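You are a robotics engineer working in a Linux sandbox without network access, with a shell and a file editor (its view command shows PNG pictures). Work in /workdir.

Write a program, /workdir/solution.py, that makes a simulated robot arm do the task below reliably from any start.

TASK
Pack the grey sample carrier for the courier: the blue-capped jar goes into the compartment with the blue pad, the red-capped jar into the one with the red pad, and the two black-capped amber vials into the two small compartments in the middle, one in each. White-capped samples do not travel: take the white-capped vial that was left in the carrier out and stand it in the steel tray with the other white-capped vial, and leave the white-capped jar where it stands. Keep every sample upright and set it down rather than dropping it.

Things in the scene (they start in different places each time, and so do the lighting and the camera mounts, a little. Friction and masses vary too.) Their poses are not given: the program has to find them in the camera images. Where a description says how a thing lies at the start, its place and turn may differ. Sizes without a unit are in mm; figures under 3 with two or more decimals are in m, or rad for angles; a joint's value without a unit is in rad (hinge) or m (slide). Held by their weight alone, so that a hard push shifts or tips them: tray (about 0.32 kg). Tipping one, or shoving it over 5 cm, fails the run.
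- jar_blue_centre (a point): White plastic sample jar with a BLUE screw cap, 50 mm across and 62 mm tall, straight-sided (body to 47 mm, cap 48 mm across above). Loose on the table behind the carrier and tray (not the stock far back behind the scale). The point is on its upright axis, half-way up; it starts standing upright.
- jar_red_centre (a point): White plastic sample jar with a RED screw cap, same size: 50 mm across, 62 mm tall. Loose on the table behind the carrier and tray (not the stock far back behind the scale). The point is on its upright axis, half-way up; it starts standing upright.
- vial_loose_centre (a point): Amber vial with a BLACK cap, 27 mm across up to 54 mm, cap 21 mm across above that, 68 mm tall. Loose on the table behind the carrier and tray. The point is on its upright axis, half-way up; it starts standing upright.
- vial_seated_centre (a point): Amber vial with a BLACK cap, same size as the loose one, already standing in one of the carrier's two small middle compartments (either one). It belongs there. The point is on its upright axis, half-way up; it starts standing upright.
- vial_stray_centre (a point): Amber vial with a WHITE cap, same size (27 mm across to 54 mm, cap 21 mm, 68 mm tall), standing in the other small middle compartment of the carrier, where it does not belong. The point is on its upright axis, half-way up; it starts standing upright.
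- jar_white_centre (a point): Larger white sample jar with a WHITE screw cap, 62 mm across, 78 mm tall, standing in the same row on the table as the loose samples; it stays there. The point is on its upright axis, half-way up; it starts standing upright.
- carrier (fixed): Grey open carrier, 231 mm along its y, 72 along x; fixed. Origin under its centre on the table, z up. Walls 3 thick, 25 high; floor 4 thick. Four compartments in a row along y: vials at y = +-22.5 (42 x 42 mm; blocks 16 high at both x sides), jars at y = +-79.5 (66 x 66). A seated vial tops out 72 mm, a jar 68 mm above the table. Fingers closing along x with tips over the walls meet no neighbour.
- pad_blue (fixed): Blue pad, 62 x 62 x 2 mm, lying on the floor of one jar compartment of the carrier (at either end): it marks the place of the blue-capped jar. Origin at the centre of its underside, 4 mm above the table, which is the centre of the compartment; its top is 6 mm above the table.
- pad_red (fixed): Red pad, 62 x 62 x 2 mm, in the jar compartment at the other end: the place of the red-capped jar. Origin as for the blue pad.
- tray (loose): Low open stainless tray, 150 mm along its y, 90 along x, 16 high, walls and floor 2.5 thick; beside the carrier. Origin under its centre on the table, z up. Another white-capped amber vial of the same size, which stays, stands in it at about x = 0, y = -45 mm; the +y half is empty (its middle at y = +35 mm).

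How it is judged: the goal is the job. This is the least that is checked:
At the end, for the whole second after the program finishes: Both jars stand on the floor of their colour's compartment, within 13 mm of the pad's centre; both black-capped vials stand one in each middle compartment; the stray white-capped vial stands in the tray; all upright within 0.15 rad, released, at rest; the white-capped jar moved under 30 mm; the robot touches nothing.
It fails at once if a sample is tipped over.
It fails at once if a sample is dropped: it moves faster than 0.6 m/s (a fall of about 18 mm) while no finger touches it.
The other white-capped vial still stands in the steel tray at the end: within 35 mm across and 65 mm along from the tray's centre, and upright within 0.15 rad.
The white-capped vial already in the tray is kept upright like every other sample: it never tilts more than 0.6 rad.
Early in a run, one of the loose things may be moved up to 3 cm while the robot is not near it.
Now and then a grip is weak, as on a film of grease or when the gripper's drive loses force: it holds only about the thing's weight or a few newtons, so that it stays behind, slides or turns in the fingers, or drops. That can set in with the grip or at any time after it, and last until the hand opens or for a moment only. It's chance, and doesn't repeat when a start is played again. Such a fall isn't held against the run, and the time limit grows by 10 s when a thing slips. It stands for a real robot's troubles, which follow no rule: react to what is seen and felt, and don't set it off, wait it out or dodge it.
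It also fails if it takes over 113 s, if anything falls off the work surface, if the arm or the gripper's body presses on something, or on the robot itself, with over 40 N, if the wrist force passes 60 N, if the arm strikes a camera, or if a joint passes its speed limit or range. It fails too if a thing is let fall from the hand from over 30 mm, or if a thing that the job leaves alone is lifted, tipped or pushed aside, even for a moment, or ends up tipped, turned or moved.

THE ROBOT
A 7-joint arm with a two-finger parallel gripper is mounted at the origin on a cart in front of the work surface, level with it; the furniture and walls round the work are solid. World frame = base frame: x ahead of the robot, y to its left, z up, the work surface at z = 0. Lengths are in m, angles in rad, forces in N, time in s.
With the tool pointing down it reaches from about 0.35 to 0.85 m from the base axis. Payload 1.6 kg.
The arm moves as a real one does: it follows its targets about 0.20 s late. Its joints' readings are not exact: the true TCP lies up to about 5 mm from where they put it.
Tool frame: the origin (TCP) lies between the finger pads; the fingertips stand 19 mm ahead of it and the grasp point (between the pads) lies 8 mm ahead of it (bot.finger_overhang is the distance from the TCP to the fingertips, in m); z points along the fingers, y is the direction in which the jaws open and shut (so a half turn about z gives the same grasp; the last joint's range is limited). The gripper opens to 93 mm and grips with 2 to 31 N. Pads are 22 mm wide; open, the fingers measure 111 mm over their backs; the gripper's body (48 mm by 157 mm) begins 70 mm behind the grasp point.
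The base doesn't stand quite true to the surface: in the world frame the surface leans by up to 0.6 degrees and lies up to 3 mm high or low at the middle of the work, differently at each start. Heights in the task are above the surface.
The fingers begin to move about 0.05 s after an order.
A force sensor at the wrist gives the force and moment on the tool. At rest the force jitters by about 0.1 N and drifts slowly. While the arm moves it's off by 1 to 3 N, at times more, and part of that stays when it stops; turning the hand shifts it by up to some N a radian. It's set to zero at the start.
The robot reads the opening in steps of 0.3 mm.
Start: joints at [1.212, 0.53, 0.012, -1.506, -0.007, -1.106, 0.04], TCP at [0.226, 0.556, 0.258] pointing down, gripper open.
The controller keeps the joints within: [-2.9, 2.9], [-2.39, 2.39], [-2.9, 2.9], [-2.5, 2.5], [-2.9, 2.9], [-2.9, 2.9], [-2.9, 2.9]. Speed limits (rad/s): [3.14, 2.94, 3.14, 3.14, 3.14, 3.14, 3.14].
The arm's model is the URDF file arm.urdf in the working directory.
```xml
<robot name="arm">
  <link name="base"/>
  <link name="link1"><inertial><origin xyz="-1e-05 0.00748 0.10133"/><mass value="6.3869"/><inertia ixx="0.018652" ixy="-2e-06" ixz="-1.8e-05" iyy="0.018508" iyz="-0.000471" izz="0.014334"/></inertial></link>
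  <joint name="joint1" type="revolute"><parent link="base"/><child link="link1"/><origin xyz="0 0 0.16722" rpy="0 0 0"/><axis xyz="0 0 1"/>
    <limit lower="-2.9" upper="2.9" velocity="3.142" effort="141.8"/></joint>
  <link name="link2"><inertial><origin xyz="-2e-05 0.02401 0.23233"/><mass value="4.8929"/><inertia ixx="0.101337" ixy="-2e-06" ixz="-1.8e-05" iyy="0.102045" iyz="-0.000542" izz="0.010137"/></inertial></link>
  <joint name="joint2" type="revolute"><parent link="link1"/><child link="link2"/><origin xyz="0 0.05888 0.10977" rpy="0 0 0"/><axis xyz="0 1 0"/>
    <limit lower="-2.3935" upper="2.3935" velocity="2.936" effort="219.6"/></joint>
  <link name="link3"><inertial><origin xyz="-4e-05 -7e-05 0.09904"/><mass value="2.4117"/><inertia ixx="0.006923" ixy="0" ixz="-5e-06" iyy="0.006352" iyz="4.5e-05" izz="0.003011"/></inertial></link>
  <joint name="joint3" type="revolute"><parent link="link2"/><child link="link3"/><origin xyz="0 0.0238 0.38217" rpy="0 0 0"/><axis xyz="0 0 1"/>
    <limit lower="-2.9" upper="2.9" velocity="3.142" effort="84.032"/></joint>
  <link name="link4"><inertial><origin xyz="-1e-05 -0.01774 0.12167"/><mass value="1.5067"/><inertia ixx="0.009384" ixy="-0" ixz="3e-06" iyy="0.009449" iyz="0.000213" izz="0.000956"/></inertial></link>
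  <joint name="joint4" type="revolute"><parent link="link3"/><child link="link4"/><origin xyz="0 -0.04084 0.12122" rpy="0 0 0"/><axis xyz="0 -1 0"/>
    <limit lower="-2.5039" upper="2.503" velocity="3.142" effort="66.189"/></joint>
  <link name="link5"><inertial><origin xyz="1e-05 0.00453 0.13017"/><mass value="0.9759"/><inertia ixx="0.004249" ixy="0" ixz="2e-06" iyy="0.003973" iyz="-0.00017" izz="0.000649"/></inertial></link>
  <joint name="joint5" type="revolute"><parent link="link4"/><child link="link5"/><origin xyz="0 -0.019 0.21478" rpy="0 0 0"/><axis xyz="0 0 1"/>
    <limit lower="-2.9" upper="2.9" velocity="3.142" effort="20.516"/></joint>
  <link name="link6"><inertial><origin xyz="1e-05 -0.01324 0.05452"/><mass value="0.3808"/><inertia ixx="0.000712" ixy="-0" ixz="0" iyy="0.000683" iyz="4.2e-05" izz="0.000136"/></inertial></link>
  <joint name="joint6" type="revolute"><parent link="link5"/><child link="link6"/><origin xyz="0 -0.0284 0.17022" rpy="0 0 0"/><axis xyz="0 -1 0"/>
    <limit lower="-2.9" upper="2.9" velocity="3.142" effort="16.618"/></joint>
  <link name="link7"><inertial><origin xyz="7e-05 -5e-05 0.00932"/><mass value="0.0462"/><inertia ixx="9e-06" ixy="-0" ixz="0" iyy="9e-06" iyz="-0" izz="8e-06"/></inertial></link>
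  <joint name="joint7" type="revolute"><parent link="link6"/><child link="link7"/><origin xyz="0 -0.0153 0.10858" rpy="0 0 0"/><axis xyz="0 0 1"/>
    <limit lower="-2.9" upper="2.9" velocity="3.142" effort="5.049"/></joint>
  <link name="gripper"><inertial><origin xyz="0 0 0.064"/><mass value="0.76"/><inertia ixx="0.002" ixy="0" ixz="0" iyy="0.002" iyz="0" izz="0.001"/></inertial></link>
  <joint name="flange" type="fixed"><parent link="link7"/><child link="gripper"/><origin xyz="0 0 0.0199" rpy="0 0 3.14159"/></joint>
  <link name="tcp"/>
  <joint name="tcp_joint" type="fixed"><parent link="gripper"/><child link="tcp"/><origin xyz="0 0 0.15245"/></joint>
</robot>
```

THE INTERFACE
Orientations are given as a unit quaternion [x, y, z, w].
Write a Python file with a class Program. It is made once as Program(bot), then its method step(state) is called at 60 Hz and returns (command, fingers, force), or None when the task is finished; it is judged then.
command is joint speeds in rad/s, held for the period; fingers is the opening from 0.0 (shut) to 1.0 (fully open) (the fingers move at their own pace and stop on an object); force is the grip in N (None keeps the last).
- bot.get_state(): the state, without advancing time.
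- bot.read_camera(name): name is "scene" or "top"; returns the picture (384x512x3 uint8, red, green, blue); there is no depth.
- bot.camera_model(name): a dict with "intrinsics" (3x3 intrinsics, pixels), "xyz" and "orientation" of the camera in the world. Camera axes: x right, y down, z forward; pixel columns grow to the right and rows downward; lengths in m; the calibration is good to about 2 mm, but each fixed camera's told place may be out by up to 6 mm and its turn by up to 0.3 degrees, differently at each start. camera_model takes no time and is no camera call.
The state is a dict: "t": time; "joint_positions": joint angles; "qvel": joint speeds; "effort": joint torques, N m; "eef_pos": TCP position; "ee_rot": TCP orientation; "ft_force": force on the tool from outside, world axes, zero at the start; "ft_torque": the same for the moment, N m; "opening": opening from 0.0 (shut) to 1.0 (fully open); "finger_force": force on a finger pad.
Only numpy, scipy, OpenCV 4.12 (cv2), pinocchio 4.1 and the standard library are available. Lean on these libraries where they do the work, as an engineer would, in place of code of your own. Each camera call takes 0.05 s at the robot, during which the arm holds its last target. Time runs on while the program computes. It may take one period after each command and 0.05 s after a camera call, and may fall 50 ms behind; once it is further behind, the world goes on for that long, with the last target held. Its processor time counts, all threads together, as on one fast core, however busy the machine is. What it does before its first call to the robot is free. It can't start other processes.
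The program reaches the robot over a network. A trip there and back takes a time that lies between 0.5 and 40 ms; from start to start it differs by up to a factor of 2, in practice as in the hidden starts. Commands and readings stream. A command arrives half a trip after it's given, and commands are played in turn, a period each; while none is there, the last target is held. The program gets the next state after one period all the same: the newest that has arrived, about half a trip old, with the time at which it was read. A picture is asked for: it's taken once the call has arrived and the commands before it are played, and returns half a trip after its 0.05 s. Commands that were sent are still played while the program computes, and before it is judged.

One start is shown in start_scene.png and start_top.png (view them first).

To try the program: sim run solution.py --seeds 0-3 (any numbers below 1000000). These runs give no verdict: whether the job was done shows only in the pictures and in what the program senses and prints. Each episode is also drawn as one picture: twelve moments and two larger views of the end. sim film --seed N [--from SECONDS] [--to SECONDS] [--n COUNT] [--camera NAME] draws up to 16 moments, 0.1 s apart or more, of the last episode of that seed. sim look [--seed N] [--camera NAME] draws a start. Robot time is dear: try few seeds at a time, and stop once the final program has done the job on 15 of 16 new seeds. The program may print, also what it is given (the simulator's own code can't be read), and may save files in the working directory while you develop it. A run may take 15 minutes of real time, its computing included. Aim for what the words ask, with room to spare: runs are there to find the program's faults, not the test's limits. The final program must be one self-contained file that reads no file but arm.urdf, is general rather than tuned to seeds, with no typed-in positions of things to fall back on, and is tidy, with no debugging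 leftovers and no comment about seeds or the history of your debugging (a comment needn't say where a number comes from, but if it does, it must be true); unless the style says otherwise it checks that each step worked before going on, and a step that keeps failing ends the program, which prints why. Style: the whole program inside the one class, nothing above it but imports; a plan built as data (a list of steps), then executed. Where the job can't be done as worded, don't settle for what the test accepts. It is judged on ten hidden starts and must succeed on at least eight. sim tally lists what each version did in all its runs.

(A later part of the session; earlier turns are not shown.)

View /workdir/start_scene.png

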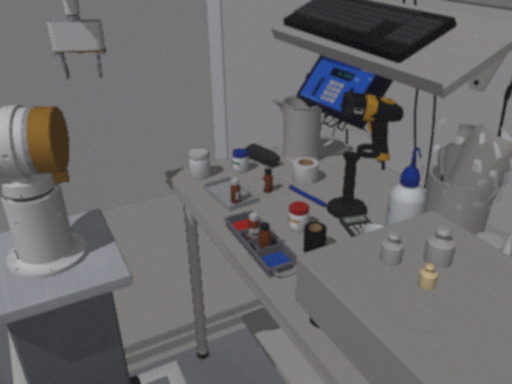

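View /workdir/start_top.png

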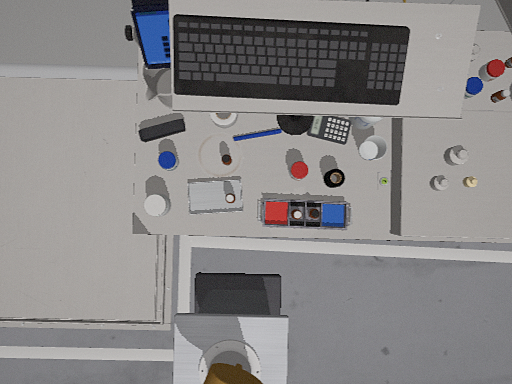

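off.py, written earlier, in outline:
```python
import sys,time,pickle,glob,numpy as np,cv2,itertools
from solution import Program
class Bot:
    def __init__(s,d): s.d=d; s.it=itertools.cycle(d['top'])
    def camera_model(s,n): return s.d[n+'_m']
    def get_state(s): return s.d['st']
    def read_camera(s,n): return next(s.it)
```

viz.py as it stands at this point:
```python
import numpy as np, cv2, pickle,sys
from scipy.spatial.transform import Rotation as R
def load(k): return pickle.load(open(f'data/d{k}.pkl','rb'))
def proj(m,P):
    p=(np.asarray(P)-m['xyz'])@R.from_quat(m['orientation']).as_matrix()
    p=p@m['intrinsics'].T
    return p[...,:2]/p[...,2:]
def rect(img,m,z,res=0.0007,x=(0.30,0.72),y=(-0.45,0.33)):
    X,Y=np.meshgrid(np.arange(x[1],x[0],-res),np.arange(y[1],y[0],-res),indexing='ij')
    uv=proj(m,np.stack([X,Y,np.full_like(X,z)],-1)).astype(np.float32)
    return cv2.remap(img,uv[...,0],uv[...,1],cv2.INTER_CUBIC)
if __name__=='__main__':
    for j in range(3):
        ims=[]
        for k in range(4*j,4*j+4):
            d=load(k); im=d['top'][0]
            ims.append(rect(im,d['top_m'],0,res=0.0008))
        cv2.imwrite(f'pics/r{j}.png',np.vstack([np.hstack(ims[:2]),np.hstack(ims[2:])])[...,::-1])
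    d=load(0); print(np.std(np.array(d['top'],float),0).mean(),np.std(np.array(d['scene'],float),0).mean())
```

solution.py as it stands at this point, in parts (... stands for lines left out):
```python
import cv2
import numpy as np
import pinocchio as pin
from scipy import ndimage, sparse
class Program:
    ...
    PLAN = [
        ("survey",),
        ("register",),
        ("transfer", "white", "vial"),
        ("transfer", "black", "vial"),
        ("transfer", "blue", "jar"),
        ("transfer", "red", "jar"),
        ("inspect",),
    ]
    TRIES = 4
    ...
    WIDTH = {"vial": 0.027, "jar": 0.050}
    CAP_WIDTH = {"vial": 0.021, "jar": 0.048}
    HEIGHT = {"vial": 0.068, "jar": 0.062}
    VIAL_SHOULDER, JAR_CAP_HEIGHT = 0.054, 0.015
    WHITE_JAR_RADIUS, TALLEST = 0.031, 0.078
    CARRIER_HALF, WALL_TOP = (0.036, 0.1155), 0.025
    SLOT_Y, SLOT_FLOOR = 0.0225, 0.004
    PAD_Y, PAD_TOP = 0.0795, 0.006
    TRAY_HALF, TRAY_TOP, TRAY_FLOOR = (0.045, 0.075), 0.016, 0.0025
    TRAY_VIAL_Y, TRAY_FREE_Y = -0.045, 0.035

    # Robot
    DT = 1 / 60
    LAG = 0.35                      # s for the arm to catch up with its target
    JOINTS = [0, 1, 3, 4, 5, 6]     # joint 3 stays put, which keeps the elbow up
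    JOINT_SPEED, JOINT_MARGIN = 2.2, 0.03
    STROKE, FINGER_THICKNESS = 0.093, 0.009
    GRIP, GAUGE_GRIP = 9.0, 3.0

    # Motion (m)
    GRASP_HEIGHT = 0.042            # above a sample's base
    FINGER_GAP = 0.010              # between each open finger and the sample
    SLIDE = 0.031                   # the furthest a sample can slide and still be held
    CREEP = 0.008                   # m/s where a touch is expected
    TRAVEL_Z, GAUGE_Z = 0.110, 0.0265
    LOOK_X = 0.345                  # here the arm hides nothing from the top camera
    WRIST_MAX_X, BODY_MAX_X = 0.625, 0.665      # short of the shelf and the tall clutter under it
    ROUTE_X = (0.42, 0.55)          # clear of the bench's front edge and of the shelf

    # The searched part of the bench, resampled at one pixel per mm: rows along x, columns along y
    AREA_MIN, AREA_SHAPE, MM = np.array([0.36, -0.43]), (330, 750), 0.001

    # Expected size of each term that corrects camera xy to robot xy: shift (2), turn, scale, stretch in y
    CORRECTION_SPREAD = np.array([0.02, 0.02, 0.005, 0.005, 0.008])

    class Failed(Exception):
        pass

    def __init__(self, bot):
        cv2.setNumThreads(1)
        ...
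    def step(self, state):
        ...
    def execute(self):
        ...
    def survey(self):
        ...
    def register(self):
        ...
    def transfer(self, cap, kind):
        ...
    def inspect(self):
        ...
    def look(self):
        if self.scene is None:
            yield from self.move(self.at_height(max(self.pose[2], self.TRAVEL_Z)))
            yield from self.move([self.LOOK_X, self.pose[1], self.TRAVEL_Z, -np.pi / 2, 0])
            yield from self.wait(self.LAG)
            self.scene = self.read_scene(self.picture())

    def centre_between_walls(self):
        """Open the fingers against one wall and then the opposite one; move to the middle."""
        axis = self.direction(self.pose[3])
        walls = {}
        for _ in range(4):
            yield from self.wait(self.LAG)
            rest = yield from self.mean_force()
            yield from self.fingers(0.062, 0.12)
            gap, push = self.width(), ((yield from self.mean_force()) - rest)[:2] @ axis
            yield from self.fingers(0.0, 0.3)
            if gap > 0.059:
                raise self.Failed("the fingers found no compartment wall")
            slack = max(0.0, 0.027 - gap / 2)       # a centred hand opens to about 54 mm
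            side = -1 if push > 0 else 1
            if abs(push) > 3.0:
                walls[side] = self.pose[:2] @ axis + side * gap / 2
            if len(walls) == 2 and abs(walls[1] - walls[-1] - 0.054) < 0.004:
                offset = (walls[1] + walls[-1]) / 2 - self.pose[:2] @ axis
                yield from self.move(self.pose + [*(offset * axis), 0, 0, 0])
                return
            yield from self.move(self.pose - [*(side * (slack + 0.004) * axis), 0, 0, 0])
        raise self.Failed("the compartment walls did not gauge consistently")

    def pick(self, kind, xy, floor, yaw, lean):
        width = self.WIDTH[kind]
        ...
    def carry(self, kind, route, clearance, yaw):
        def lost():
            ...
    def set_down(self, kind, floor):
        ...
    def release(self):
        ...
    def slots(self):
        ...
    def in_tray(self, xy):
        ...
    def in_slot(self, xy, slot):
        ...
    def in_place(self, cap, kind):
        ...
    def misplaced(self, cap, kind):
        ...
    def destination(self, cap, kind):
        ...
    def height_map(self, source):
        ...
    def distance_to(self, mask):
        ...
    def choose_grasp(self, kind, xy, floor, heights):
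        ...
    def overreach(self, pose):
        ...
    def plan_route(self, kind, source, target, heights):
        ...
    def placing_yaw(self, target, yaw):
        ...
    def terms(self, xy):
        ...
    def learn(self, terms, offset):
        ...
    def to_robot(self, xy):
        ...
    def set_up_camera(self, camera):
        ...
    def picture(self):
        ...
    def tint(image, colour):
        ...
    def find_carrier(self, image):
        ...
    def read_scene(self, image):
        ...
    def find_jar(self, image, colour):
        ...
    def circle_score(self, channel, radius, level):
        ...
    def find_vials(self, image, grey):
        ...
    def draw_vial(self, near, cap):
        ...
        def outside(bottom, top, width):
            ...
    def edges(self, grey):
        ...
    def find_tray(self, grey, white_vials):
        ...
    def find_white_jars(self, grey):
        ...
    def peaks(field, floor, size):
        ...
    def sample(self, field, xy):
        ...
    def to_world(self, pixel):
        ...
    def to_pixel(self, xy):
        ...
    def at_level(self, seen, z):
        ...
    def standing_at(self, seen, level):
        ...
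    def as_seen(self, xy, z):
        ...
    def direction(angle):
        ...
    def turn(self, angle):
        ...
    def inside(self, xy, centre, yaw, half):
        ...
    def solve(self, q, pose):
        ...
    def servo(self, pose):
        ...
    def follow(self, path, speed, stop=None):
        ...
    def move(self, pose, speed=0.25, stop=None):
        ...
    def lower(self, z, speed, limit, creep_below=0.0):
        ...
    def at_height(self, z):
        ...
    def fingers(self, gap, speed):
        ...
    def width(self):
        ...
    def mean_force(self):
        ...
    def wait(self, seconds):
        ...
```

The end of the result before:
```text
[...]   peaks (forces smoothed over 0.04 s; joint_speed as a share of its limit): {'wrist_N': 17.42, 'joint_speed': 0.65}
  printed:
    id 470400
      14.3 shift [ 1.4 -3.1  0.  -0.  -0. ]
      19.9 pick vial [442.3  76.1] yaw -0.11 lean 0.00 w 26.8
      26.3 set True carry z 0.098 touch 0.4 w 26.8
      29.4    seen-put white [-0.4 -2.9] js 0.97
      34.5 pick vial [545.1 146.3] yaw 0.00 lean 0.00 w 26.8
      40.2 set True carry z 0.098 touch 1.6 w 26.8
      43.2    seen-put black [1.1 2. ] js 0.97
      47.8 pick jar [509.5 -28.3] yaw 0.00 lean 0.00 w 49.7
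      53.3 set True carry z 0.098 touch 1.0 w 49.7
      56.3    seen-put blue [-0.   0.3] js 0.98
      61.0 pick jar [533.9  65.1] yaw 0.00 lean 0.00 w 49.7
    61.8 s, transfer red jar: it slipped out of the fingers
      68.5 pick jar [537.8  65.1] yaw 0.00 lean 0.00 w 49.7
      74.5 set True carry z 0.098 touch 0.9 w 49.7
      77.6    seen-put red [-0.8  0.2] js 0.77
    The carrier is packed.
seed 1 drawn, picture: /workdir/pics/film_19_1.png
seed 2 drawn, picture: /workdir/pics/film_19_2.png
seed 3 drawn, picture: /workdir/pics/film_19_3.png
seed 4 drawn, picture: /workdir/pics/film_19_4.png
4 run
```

```bash
cd /workdir; cat > ga.py <<'E'
import sys,pickle,numpy as np,glob
np.set_printoptions(precision=2,suppress=True,linewidth=200)
for f in sys.argv[1:]:
    d=pickle.load(open(f,'rb')); L=d['log']; print(f)
    for i in range(70,len(L)-1):
        st,p,g=L[i]
        if p[2]<.03 and g>.058 and L[i+1][2]<g-1e-4:
            j=i
            while L[j][2]>.001: j-=1
            df=st['ft_force']-L[j][0]['ft_force']; c,s=np.cos(p[3]),np.sin(p[3])
            print(' %.1f'%st['t'],p[:2]*1e3,'yaw %.2f along %.1f'%(p[3],(p[0]*c+p[1]*s)*1e3),'w %.1f'%(st['opening']*93),np.array([df[0]*c+df[1]*s,-df[0]*s+df[1]*c,df[2]]))
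E
python3 ga.py exp/r*.pkl
cat > off4.py <<'E'
from off import *
from viz import rect
out=[]
for f in sorted(glob.glob('exp/r*.pkl'))[:6]:
    d=pickle.load(open(f,'rb')); F=[f[2] for f in d['frames']]
    P=Program(Bot(dict(top=F[:4]+F[-2:],top_m=d['top_m'],st=d['log'][0][0]))); a=P.picture(); P.carrier=P.find_carrier(a); row=[]
    for n,im in enumerate((P.picture(),P.picture())):
        sc=P.read_scene(im)
        for c in ('white','black') if n==0 else ('white','red','blue'):
            for xy in (sc[c]+[np.array([.5,0])]*2)[:2 if c in('white','black') else 1]:
                fl=.004*P.inside(xy,*P.carrier[:2],P.CARRIER_HALF); o=np.rint(P.to_pixel(P.as_seen(xy,.035))).astype(int); S=3
                t=np.pad(im,((40,40),(40,40),(0,0)))[o[0]:o[0]+80,o[1]:o[1]+80]; t=np.uint8(np.clip(cv2.resize(t,None,fx=S,fy=S,interpolation=cv2.INTER_CUBIC)*190+25,0,255))
                for z,r in ((0,.0135),(.068,.0105)) if c in('white','black') else ((0,.025),(.062,.024)):
                    q=(P.to_pixel(P.as_seen(xy,z+fl))-o+40.5)*S-.5
                    cv2.circle(t,(int(q[1]*16),int(q[0]*16)),int(r*1e3*S*16/(1-z/1.37)),(0,255,0),1,cv2.LINE_AA,4)
                row.append(t)
    out.append(np.hstack(row))
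cv2.imwrite('pics/a.png',np.vstack(out)[...,::-1])
E
python3 off4.py
```

View /workdir/pics/a.png

```text
exp/r444026.pkl
 5.5 [435.29  25.66] yaw -0.10 along 430.7 w 41.1 [-6.56  3.56  5.13]
 7.6 [424.91  26.67] yaw -0.10 along 420.3 w 52.8 [ 4.27 -1.84 -2.48]
 10.9 [427.21  26.45] yaw -1.67 along -68.0 w 49.0 [ 5.84  0.79 -0.13]
 12.9 [426.57  19.96] yaw -1.67 along -61.5 w 48.7 [-5.78 -1.75  1.87]
exp/r447957.pkl
 6.1 [ 429.08 -199.55] yaw 0.02 along 425.2 w 51.2 [-5.88  0.15  6.16]
 8.2 [ 423.7  -199.65] yaw 0.02 along 419.9 w 53.0 [ 1.6  -0.87 -0.93]
 10.2 [ 428.19 -199.56] yaw 0.02 along 424.4 w 51.0 [-5.38  0.72  7.1 ]
 12.3 [ 422.81 -199.67] yaw 0.02 along 419.0 w 53.0 [ 2.62 -1.3  -1.81]
 16.9 [ 429.08 -199.55] yaw 0.02 along 425.2 w 50.5 [-6.79 -0.73  6.36]
 18.9 [ 423.32 -199.66] yaw 0.02 along 419.5 w 53.0 [ 2.38 -0.49 -1.37]
 21.0 [ 427.81 -199.57] yaw 0.02 along 424.0 w 50.5 [-6.09 -0.86  7.16]
 23.0 [ 422.05 -199.68] yaw 0.02 along 418.2 w 53.0 [ 5.74  2.   -2.9 ]
 26.4 [ 424.3  -199.64] yaw -1.55 along 207.6 w 41.6 [-6.17 -0.33  5.61]
 28.4 [ 424.11 -189.46] yaw -1.55 along 197.4 w 49.5 [ 6.16  0.55 -4.14]
exp/r460667.pkl
 5.5 [441.43  46.62] yaw -0.12 along 432.5 w 43.4 [-6.08  3.23  4.49]
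 7.5 [432.2   47.74] yaw -0.12 along 423.2 w 52.2 [ 4.43 -0.54 -4.34]
 10.9 [434.62  47.45] yaw -1.69 along -99.8 w 49.0 [5.88 1.15 0.7 ]
 12.9 [433.83  40.98] yaw -1.69 along -93.3 w 46.9 [-6.01 -1.77  0.87]
exp/r470400.pkl
 5.5 [433.7   20.54] yaw -0.11 along 429.0 w 52.2 [ 4.9   1.58 -3.95]
 7.6 [438.55  20.02] yaw -0.11 along 433.9 w 49.5 [-5.92  1.08  6.78]
 10.9 [435.43  20.36] yaw -1.68 along -66.9 w 49.2 [ 6.17  1.52 -3.12]
 13.0 [434.75  14.  ] yaw -1.68 along -60.5 w 48.2 [-5.59 -1.69  2.61]
exp/r471507.pkl
 5.9 [ 437.85 -101.04] yaw 0.11 along 424.6 w 52.5 [-1.7   3.12  4.71]
 7.9 [ 433.12 -101.54] yaw 0.11 along 419.9 w 51.5 [ 5.75  0.37 -4.03]
 10.0 [ 438.35 -100.98] yaw 0.11 along 425.1 w 52.5 [-2.97  1.42  3.14]
 13.3 [ 435.99 -101.24] yaw -1.46 along 147.0 w 41.1 [ 6.1  -0.08 -3.1 ]
 15.3 [ 437.1  -111.61] yaw -1.46 along 157.5 w 47.5 [-5.69  0.98  5.33]
```

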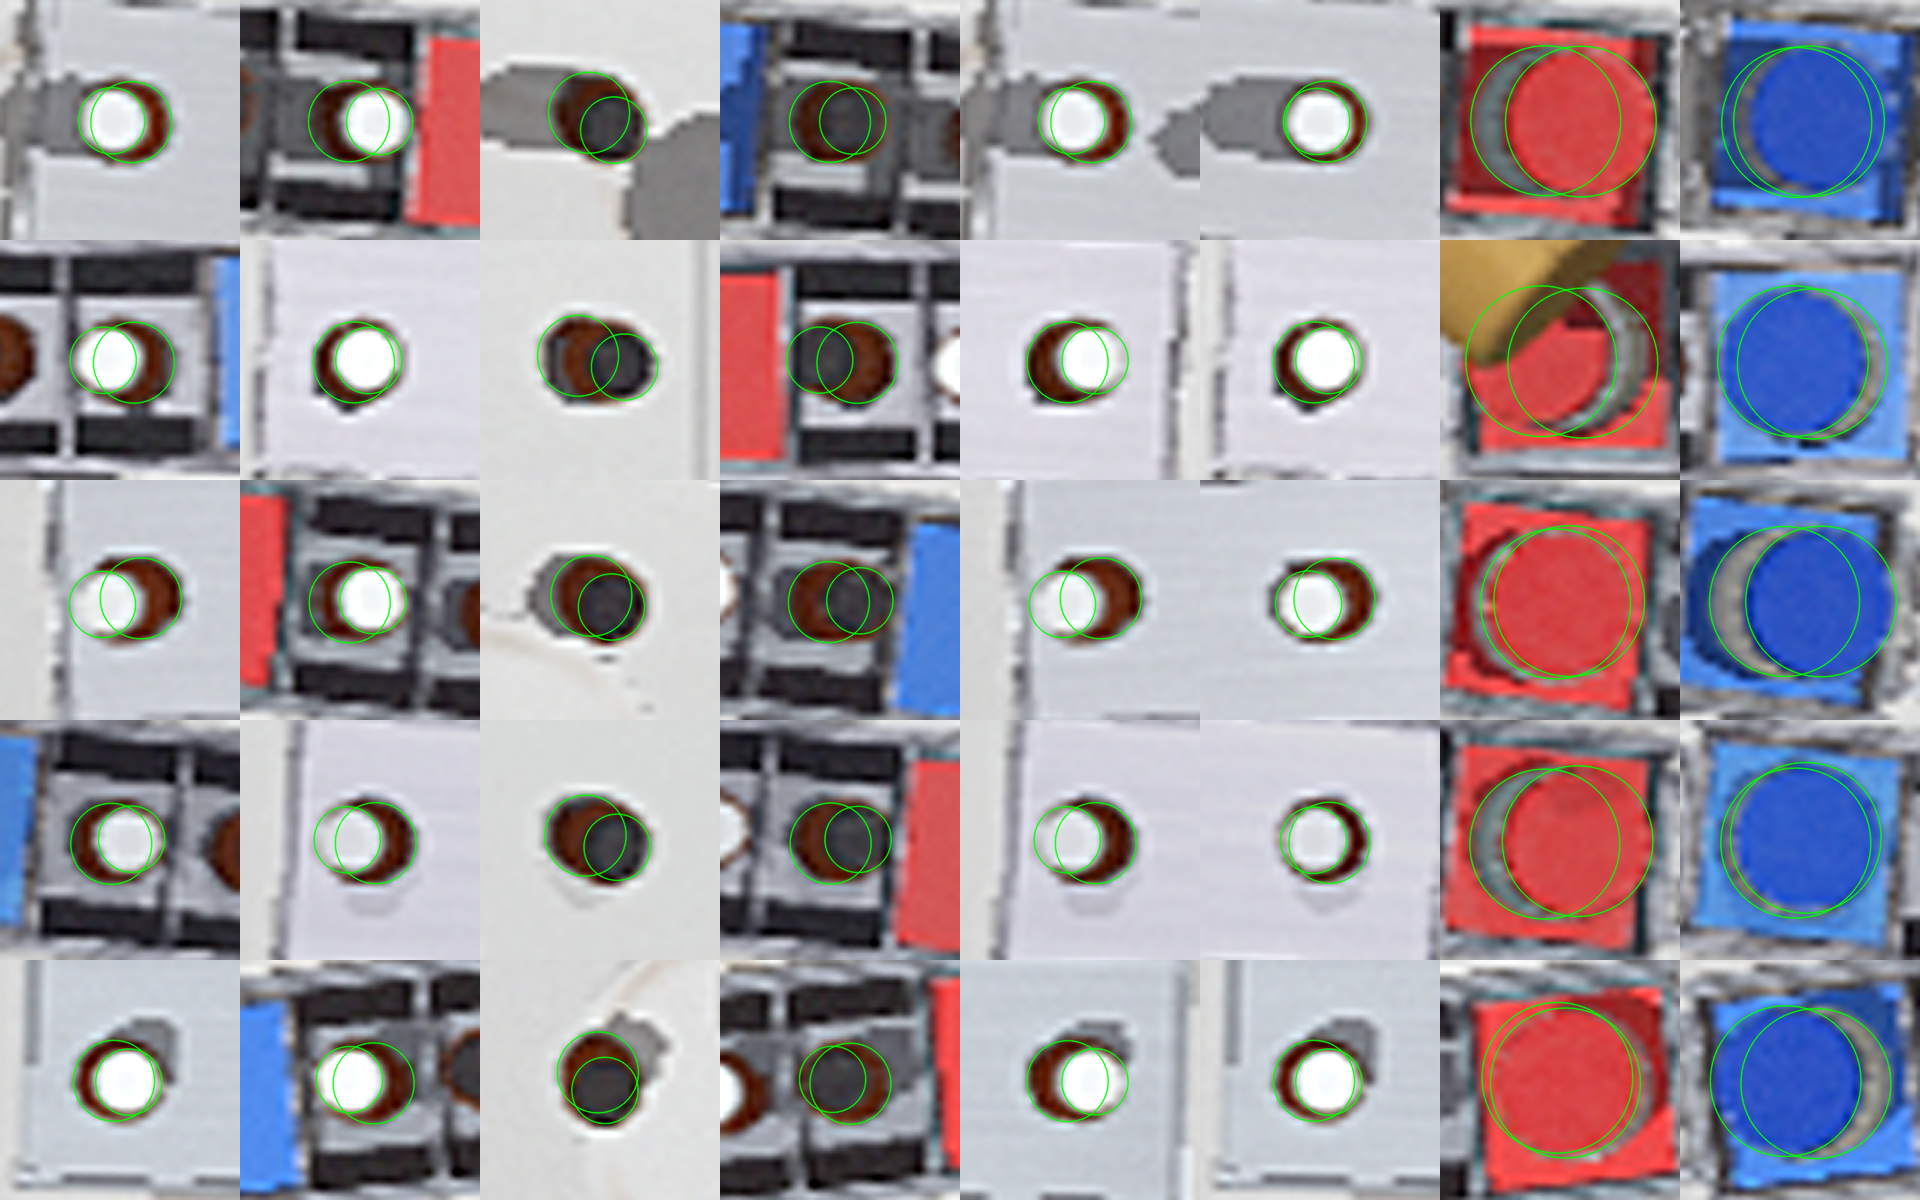

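```bash
cd /workdir; cat > res.py <<'E'
from off import *
for f in sys.argv[1:]:
    d=pickle.load(open(f,'rb')); F=[x[2] for x in d['frames']]; T=[x[0] for x in d['frames']][::2]; L=d['log']
    P=Program(Bot(dict(top=F,top_m=d['top_m'],st=L[0][0]))); P.carrier=P.find_carrier(P.picture()); S=[None]+[P.read_scene(P.picture()) for t in T[1:]]
    print(f,'eye',P.eye,d.get('fix'))
    for k in range(1,len(T)-1):
        seg=[l for l in L if T[k]<l[0]['t']<T[k+1] and l[0]['finger_force']>8 and l[0]['opening']>.15]
        if len(seg)<150: continue
        A,B=seg[8][0]['eef_pos'][:2],seg[-8][0]['eef_pos'][:2]
        for c in('white','black','blue','red'):
            if not(S[k][c] and S[k+1][c]): continue
            s=min(S[k][c],key=lambda x:np.linalg.norm(x-A)); l=min(S[k+1][c],key=lambda x:np.linalg.norm(x-B))
            if np.linalg.norm(s-A)<.02 and np.linalg.norm(l-B)<.02:
                print('  %-6s'%c,s,l,'pick err',((A-s)*1e3).round(1),'put err',((B-l)*1e3).round(1),'dy res %.1f  %.2f%%'%((l-s-B+A)[1]*1e3,100*(l-s-B+A)[1]/(l-s)[1]),'cmd-meas',((seg[8][1][:2]-A)*1e3).round(1),((seg[-8][1][:2]-B)*1e3).round(1))
E
python3 res.py exp/r*.pkl
```

```text
exp/r444026.pkl eye [ 0.444 -0.067  1.393] [-0.008 -0.001  0.003 -0.005 -0.012]
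  white  [0.446 0.131] [ 0.444 -0.129] pick err [-7.8 -2.3] put err [-7.6  2.3] dy res -4.5  1.74% cmd-meas [-0.6 -0.1] [-0.6  0.5]
  black  [0.556 0.093] [0.446 0.128] pick err [-8.4 -3.4] put err [-8.6 -5.1] dy res 1.7  4.86% cmd-meas [-0.6 -0.1] [-0.6 -0.1]
  blue   [ 0.539 -0.196] [0.435 0.02 ] pick err [-8.   1.4] put err [-8.2  3.1] dy res -1.7  -0.79% cmd-meas [-0.5  0.3] [-0.6 -0. ]
  red    [ 0.591 -0.046] [0.45  0.183] pick err [-8.7 -0.8] put err [-7.6 -4. ] dy res 3.2  1.40% cmd-meas [-0.6  0.1] [-0.5 -0.2]
exp/r447957.pkl eye [ 0.448 -0.062  1.386] [-0.004  0.006  0.    -0.003 -0.007]
  white  [ 0.432 -0.259] [0.437 0.115] pick err [-4.4  6.6] put err [-3.5  1.3] dy res 5.3  1.41% cmd-meas [-0.5  0.4] [-0.6 -0.2]
  black  [0.521 0.238] [ 0.43  -0.252] pick err [-3.9  0.7] put err [-3.8  2.9] dy res -2.3  0.46% cmd-meas [-0.5 -0.2] [-0.4  0.8]
  blue   [0.533 0.054] [ 0.428 -0.199] pick err [-4.1  4.4] put err [-2.7  6.1] dy res -1.6  0.65% cmd-meas [-0.6  0. ] [-0.5  0.3]
  red    [ 0.579 -0.128] [ 0.435 -0.356] pick err [-4.2  6.1] put err [-6.5  5.5] dy res 0.5  -0.23% cmd-meas [-0.6  0.2] [-0.4  0.4]
exp/r460667.pkl eye [ 0.461 -0.047  1.372] None
  white  [0.448 0.101] [ 0.493 -0.213] pick err [-6.9 -1.6] put err [-6.2  3.1] dy res -4.6  1.47% cmd-meas [-0.3 -0.1] [-0.3  0.4]
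  black  [0.532 0.082] [0.449 0.106] pick err [-7.  -2.2] put err [-7.8 -4.2] dy res 2.0  8.46% cmd-meas [-0.3  0.1] [-0.3 -0.1]
  blue   [ 0.511 -0.089] [0.461 0.209] pick err [-6.7 -1.8] put err [-7.1 -6. ] dy res 4.3  1.44% cmd-meas [-0.3  0.1] [-0.3 -0. ]
  red    [0.601 0.162] [0.441 0.049] pick err [-7.8 -3.3] put err [-6.2 -5.1] dy res 1.8  -1.62% cmd-meas [0.3 0.7] [-0.4  1.1]
exp/r470400.pkl eye [ 0.47  -0.049  1.365] [ 0.001 -0.002  0.005 -0.002 -0.006]
  white  [0.441 0.079] [ 0.454 -0.149] pick err [ 1.9 -3. ] put err [ 2.2 -0.5] dy res -2.5  1.09% cmd-meas [-0.4 -0.1] [-0.4  0.4]
  black  [0.544 0.151] [0.441 0.079] pick err [ 1.5 -4.3] put err [ 0.9 -5.7] dy res 1.4  -1.95% cmd-meas [-0.4 -0.1] [-0.5 -0. ]
  blue   [ 0.508 -0.026] [0.434 0.021] pick err [ 1.5 -2.4] put err [ 1.4 -3.4] dy res 1.1  2.25% cmd-meas [-0.4  0. ] [-0.4  0. ]
  red    [0.537 0.068] [0.45  0.179] pick err [ 1.  -3.1] put err [ 1.4 -4.4] dy res 1.3  1.19% cmd-meas [-0.4  0.1] [-0.3 -0.1]
exp/r471507.pkl eye [ 0.472 -0.049  1.365] [-0.001 -0.007  0.001 -0.002 -0.006]
  white  [ 0.448 -0.202] [0.475 0.124] pick err [-0.6 -7.3] put err [  0.2 -10.1] dy res 2.8  0.86% cmd-meas [-0.5  0.3] [-0.7 -0.2]
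  black  [ 0.586 -0.004] [ 0.448 -0.202] pick err [-0.5 -8.1] put err [ 0.5 -7.4] dy res -0.7  0.35% cmd-meas [-0.6  0.1] [-0.6  0.5]
  blue   [0.562 0.061] [ 0.454 -0.26 ] pick err [-0.3 -8.2] put err [ 1.  -5.6] dy res -2.6  0.82% cmd-meas [-0.6 -0. ] [-0.6  0.4]
  red    [0.505 0.227] [ 0.436 -0.105] pick err [-0.3 -9.5] put err [ 2.2 -3.7] dy res -5.8  1.75% cmd-meas [-0.6 -0.2] [-0.6  0.3]
```

```bash
cd /workdir; python3 - <<'E'
exec(open('ed.py').read())
between("        walls = {}\n","    def pick(",'''        walls = {}
        for _ in range(4):
            yield from self.wait(self.LAG)
            rest = yield from self.mean_force()
            yield from self.fingers(self.GAUGE_GAP + 0.008, 0.12)
            gap, push = self.width(), ((yield from self.mean_force()) - rest)[:2] @ axis
            here = self.pose[:2] @ axis
            yield from self.fingers(0.0, 0.3)
            if gap > self.GAUGE_GAP + 0.005:
                raise self.Failed("the fingers found no compartment wall")
            if gap > self.GAUGE_GAP - 0.003 and abs(push) < self.GAUGE_GRIP:
                return      # both fingers touched, so the hand is in the middle
            side = -1 if push > 0 else 1
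            walls[side] = here + side * gap / 2
            if len(walls) == 2 and abs(walls[1] - walls[-1] - self.GAUGE_GAP) < 0.004:
                yield from self.move(self.pose + [*(((walls[1] + walls[-1]) / 2 - here) * axis), 0, 0, 0])
                return
            past_middle = max(0.0, self.GAUGE_GAP - gap) / 2 + 0.005
            yield from self.move(self.pose - [*(side * past_middle * axis), 0, 0, 0])
        raise self.Failed("the compartment walls did not gauge consistently")

''')
rep("    GRIP, GAUGE_GRIP = 9.0, 3.0\n","    GRIP, GAUGE_GRIP = 9.0, 3.0\n    GAUGE_GAP = 0.054               # opening at which the fingers' backs span a jar compartment\n")
rep("    LOOK_X = 0.345                  # here the arm hides nothing from the top camera","    LOOK_RADIUS = 0.35              # drawn in this far, the arm hides nothing from the top camera")
rep("            yield from self.move([self.LOOK_X, self.pose[1], self.TRAVEL_Z, -np.pi / 2, 0])","            xy = self.pose[:2] * self.LOOK_RADIUS / np.linalg.norm(self.pose[:2])\n            yield from self.move([*xy, self.TRAVEL_Z, -np.pi / 2, 0])")
rep("0.005, 0.005, 0.008])","0.005, 0.007, 0.008])")
save()
E
mkdir -p old; mv exp/r*.pkl old/; sim run dev.py --seeds 20-25
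```

```text
seed 20: ran (82.16 s, 3.71 s of it while the program computed)
  peaks (forces smoothed over 0.04 s; joint_speed as a share of its limit): {'wrist_N': 15.35, 'joint_speed': 0.65}
  printed:
    id 458587
      12.5 shift [-0.1  8.3  0.  -0.1 -0.2]
      18.8 pick vial [ 463.8 -277.4] yaw 0.01 lean 0.00 w 26.8
      26.9 set True carry z 0.098 touch -1.7 w 26.8
      30.1    seen-put white [1.6 5.3] js 0.98
      35.3 pick vial [ 557.2 -140. ] yaw 0.00 lean 0.00 w 26.8
      41.3 set True carry z 0.098 touch 0.6 w 26.8
      44.4    seen-put black [ 1.6 -2.9] js 0.98
      50.2 pick jar [578.3 195.8] yaw -0.26 lean 0.00 w 49.5
      58.5 set True carry z 0.151 touch 2.5 w 49.5
      61.6    seen-put blue [2.1 1.2] js 0.98
      66.5 pick jar [551.4 -30.1] yaw 0.00 lean 0.00 w 49.7
      74.1 set True carry z 0.151 touch 1.5 w 49.7
      77.2    seen-put red [0.2 0.2] js 0.77
    77.2 s, inspect: a black-capped vial is out of place
    78.3 s, inspect: a black-capped vial is out of place
    79.2 s, inspect: a black-capped vial is out of place
    80.2 s, inspect: a black-capped vial is out of place
    Stopped: 'inspect' failed 4 times.
seed 21: ran (82.22 s, 1.6 s of it while the program computed)
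  peaks (forces smoothed over 0.04 s; joint_speed as a share of its limit): {'wrist_N': 15.19, 'joint_speed': 0.65}
  printed:
    id 471868
      14.3 shift [-8.6 -7.4  0.1 -0.1 -0.1]
      20.1 pick vial [483.8 103.7] yaw -0.10 lean 0.00 w 26.8
      26.8 set True carry z 0.098 touch 2.5 w 26.8
      29.9    seen-put white [-0.4 -4.4] js 0.98
      34.9 pick vial [605.8  56.3] yaw -1.05 lean 0.12 w 26.8
      41.1 set True carry z 0.098 touch 2.5 w 26.8
      44.2    seen-put black [0.2 1. ] js 0.98
      48.9 pick jar [592.6 150. ] yaw -0.79 lean 0.12 w 49.7
    49.8 s, transfer blue jar: it slipped out of the fingers
      56.5 pick jar [594.5 150. ] yaw -0.79 lean 0.12 w 49.5
      62.5 set True carry z 0.098 touch 2.1 w 49.5
      65.5    seen-put blue [ 0.2 -0.3] js 0.98
      70.3 pick jar [567.8 -15.6] yaw -2.88 lean 0.00 w 49.7
      77.2 set True carry z 0.151 touch 1.7 w 49.7
      80.4    seen-put red [-2.   0.7] js 0.75
    The carrier is packed.
seed 22: ran (77.24 s, 1.21 s of it while the program computed)
  peaks (forces smoothed over 0.04 s; joint_speed as a share of its limit): {'wrist_N': 16.13, 'joint_speed': 0.66}
  printed:
    id 468461
      12.5 shift [-0.1  3.  -0.  -0.  -0. ]
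      18.4 pick vial [ 455.3 -255.2] yaw 0.04 lean 0.00 w 26.8
      27.1 set True carry z 0.098 touch -8.1 w 26.8
      30.3    seen-put white [3.1 4.2] js 0.97
      35.2 pick vial [ 545.4 -145.2] yaw 0.00 lean 0.00 w 26.8
      41.1 set True carry z 0.098 touch 1.2 w 26.8
      44.2    seen-put black [ 1.3 -0.5] js 0.97
      49.0 pick jar [528.1 -44.4] yaw 0.00 lean 0.00 w 49.5
      55.8 set True carry z 0.098 touch 1.2 w 49.5
      58.9    seen-put blue [ 0.3 -0. ] js 0.97
      64.4 pick jar [514.9 176. ] yaw 0.00 lean 0.00 w 49.5
      72.2 set True carry z 0.151 touch 1.8 w 49.5
      75.4    seen-put red [ 3.4 -0.8] js 0.74
    The carrier is packed.
seed 23: ran (76.06 s, 1.01 s of it while the program computed)
  peaks (forces smoothed over 0.04 s; joint_speed as a share of its limit): {'wrist_N': 18.57, 'joint_speed': 0.64}
  printed:
    id 438819
      16.5 shift [-5.6  2.3  0.   0.   0. ]
      22.1 pick vial [436.3  81.7] yaw -0.10 lean 0.00 w 26.8
      29.0 set True carry z 0.098 touch 1.4 w 26.8
      32.0    seen-put white [-1.9 -4.2] js 0.96
      37.1 pick vial [546.1  93.4] yaw 0.00 lean 0.00 w 26.8
      42.7 set True carry z 0.098 touch 0.5 w 26.8
      45.8    seen-put black [-0.1  0.7] js 0.96
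      50.7 pick jar [ 533.1 -197.3] yaw 0.00 lean 0.00 w 49.7
      57.1 set True carry z 0.098 touch -0.3 w 49.7
      60.2    seen-put blue [ 1.1 -4.9] js 0.96
      64.8 pick jar [542.9 -18.3] yaw 0.00 lean 0.00 w 49.7
      71.2 set True carry z 0.098 touch -0.5 w 49.7
      74.2    seen-put red [ 1.1 -0.3] js 0.77
    The carrier is packed.
seed 24: ran (78.51 s, 0.85 s of it while the program computed)
  peaks (forces smoothed over 0.04 s; joint_speed as a share of its limit): {'wrist_N': 16.02, 'joint_speed': 0.64}
  printed:
    id 450358
      14.8 shift [ 1.8 -6.8  0.   0.1  0.1]
      20.5 pick vial [ 448. -199.] yaw 0.01 lean 0.00 w 26.8
      27.1 set True carry z 0.098 touch 6.7 w 26.5
      30.1    seen-put white [0.2 4.6] js 0.97
      35.1 pick vial [ 529.3 -175.5] yaw 0.00 lean 0.00 w 26.8
      40.6 set True carry z 0.098 touch -0.0 w 26.8
      43.7    seen-put black [0.7 1.1] js 0.97
      48.5 pick jar [590.9 -80.1] yaw -0.79 lean 0.12 w 49.7
      56.5 set True carry z 0.098 touch 0.0 w 49.7
      59.7    seen-put blue [1.2 1.4] js 0.97
      64.4 pick jar [540.3  87.7] yaw -1.05 lean 0.00 w 49.7
      73.6 set True carry z 0.151 touch 0.6 w 49.5
      76.8    seen-put red [-2.7  2.4] js 0.71
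    The carrier is packed.
seed 25: ran (81.8 s, 1.6 s of it while the program computed)
  peaks (forces smoothed over 0.04 s; joint_speed as a share of its limit): {'wrist_N': 18.26, 'joint_speed': 0.65}
  printed:
    id 452824
      14.4 shift [ 1.7  2.4 -0.   0.   0. ]
      20.1 pick vial [424.5 103.5] yaw -0.03 lean 0.00 w 26.8
      27.2 set True carry z 0.098 touch 0.5 w 26.8
      30.4    seen-put white [ 1.4 -3.6] js 0.98
      35.4 pick vial [538.5  79.3] yaw 0.00 lean 0.00 w 26.8
      40.9 set True carry z 0.098 touch 1.7 w 26.8
      44.0    seen-put black [-0.1 -0. ] js 0.98
      48.7 pick jar [541.1 -17.3] yaw 0.00 lean 0.00 w 49.7
    49.5 s, transfer blue jar: it slipped out of the fingers
      56.3 pick jar [564.9 -17.3] yaw 0.00 lean 0.00 w 49.7
      62.7 set True carry z 0.098 touch 1.4 w 49.7
      65.8    seen-put blue [-0.3 -1.5] js 0.98
      70.8 pick jar [ 566.7 -120.8] yaw 0.00 lean 0.00 w 49.7
      76.9 set True carry z 0.098 touch 1.9 w 49.7
      80.0    seen-put red [-0.6  3.2] js 0.79
    The carrier is packed.
seed 20 drawn, picture: /workdir/pics/film_25_20.png
seed 21 drawn, picture: /workdir/pics/film_25_21.png
seed 22 drawn, picture: /workdir/pics/film_25_22.png
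seed 23 drawn, picture: /workdir/pics/film_25_23.png
seed 24 drawn, picture: /workdir/pics/film_25_24.png
seed 25 drawn, picture: /workdir/pics/film_25_25.png
6 run
```

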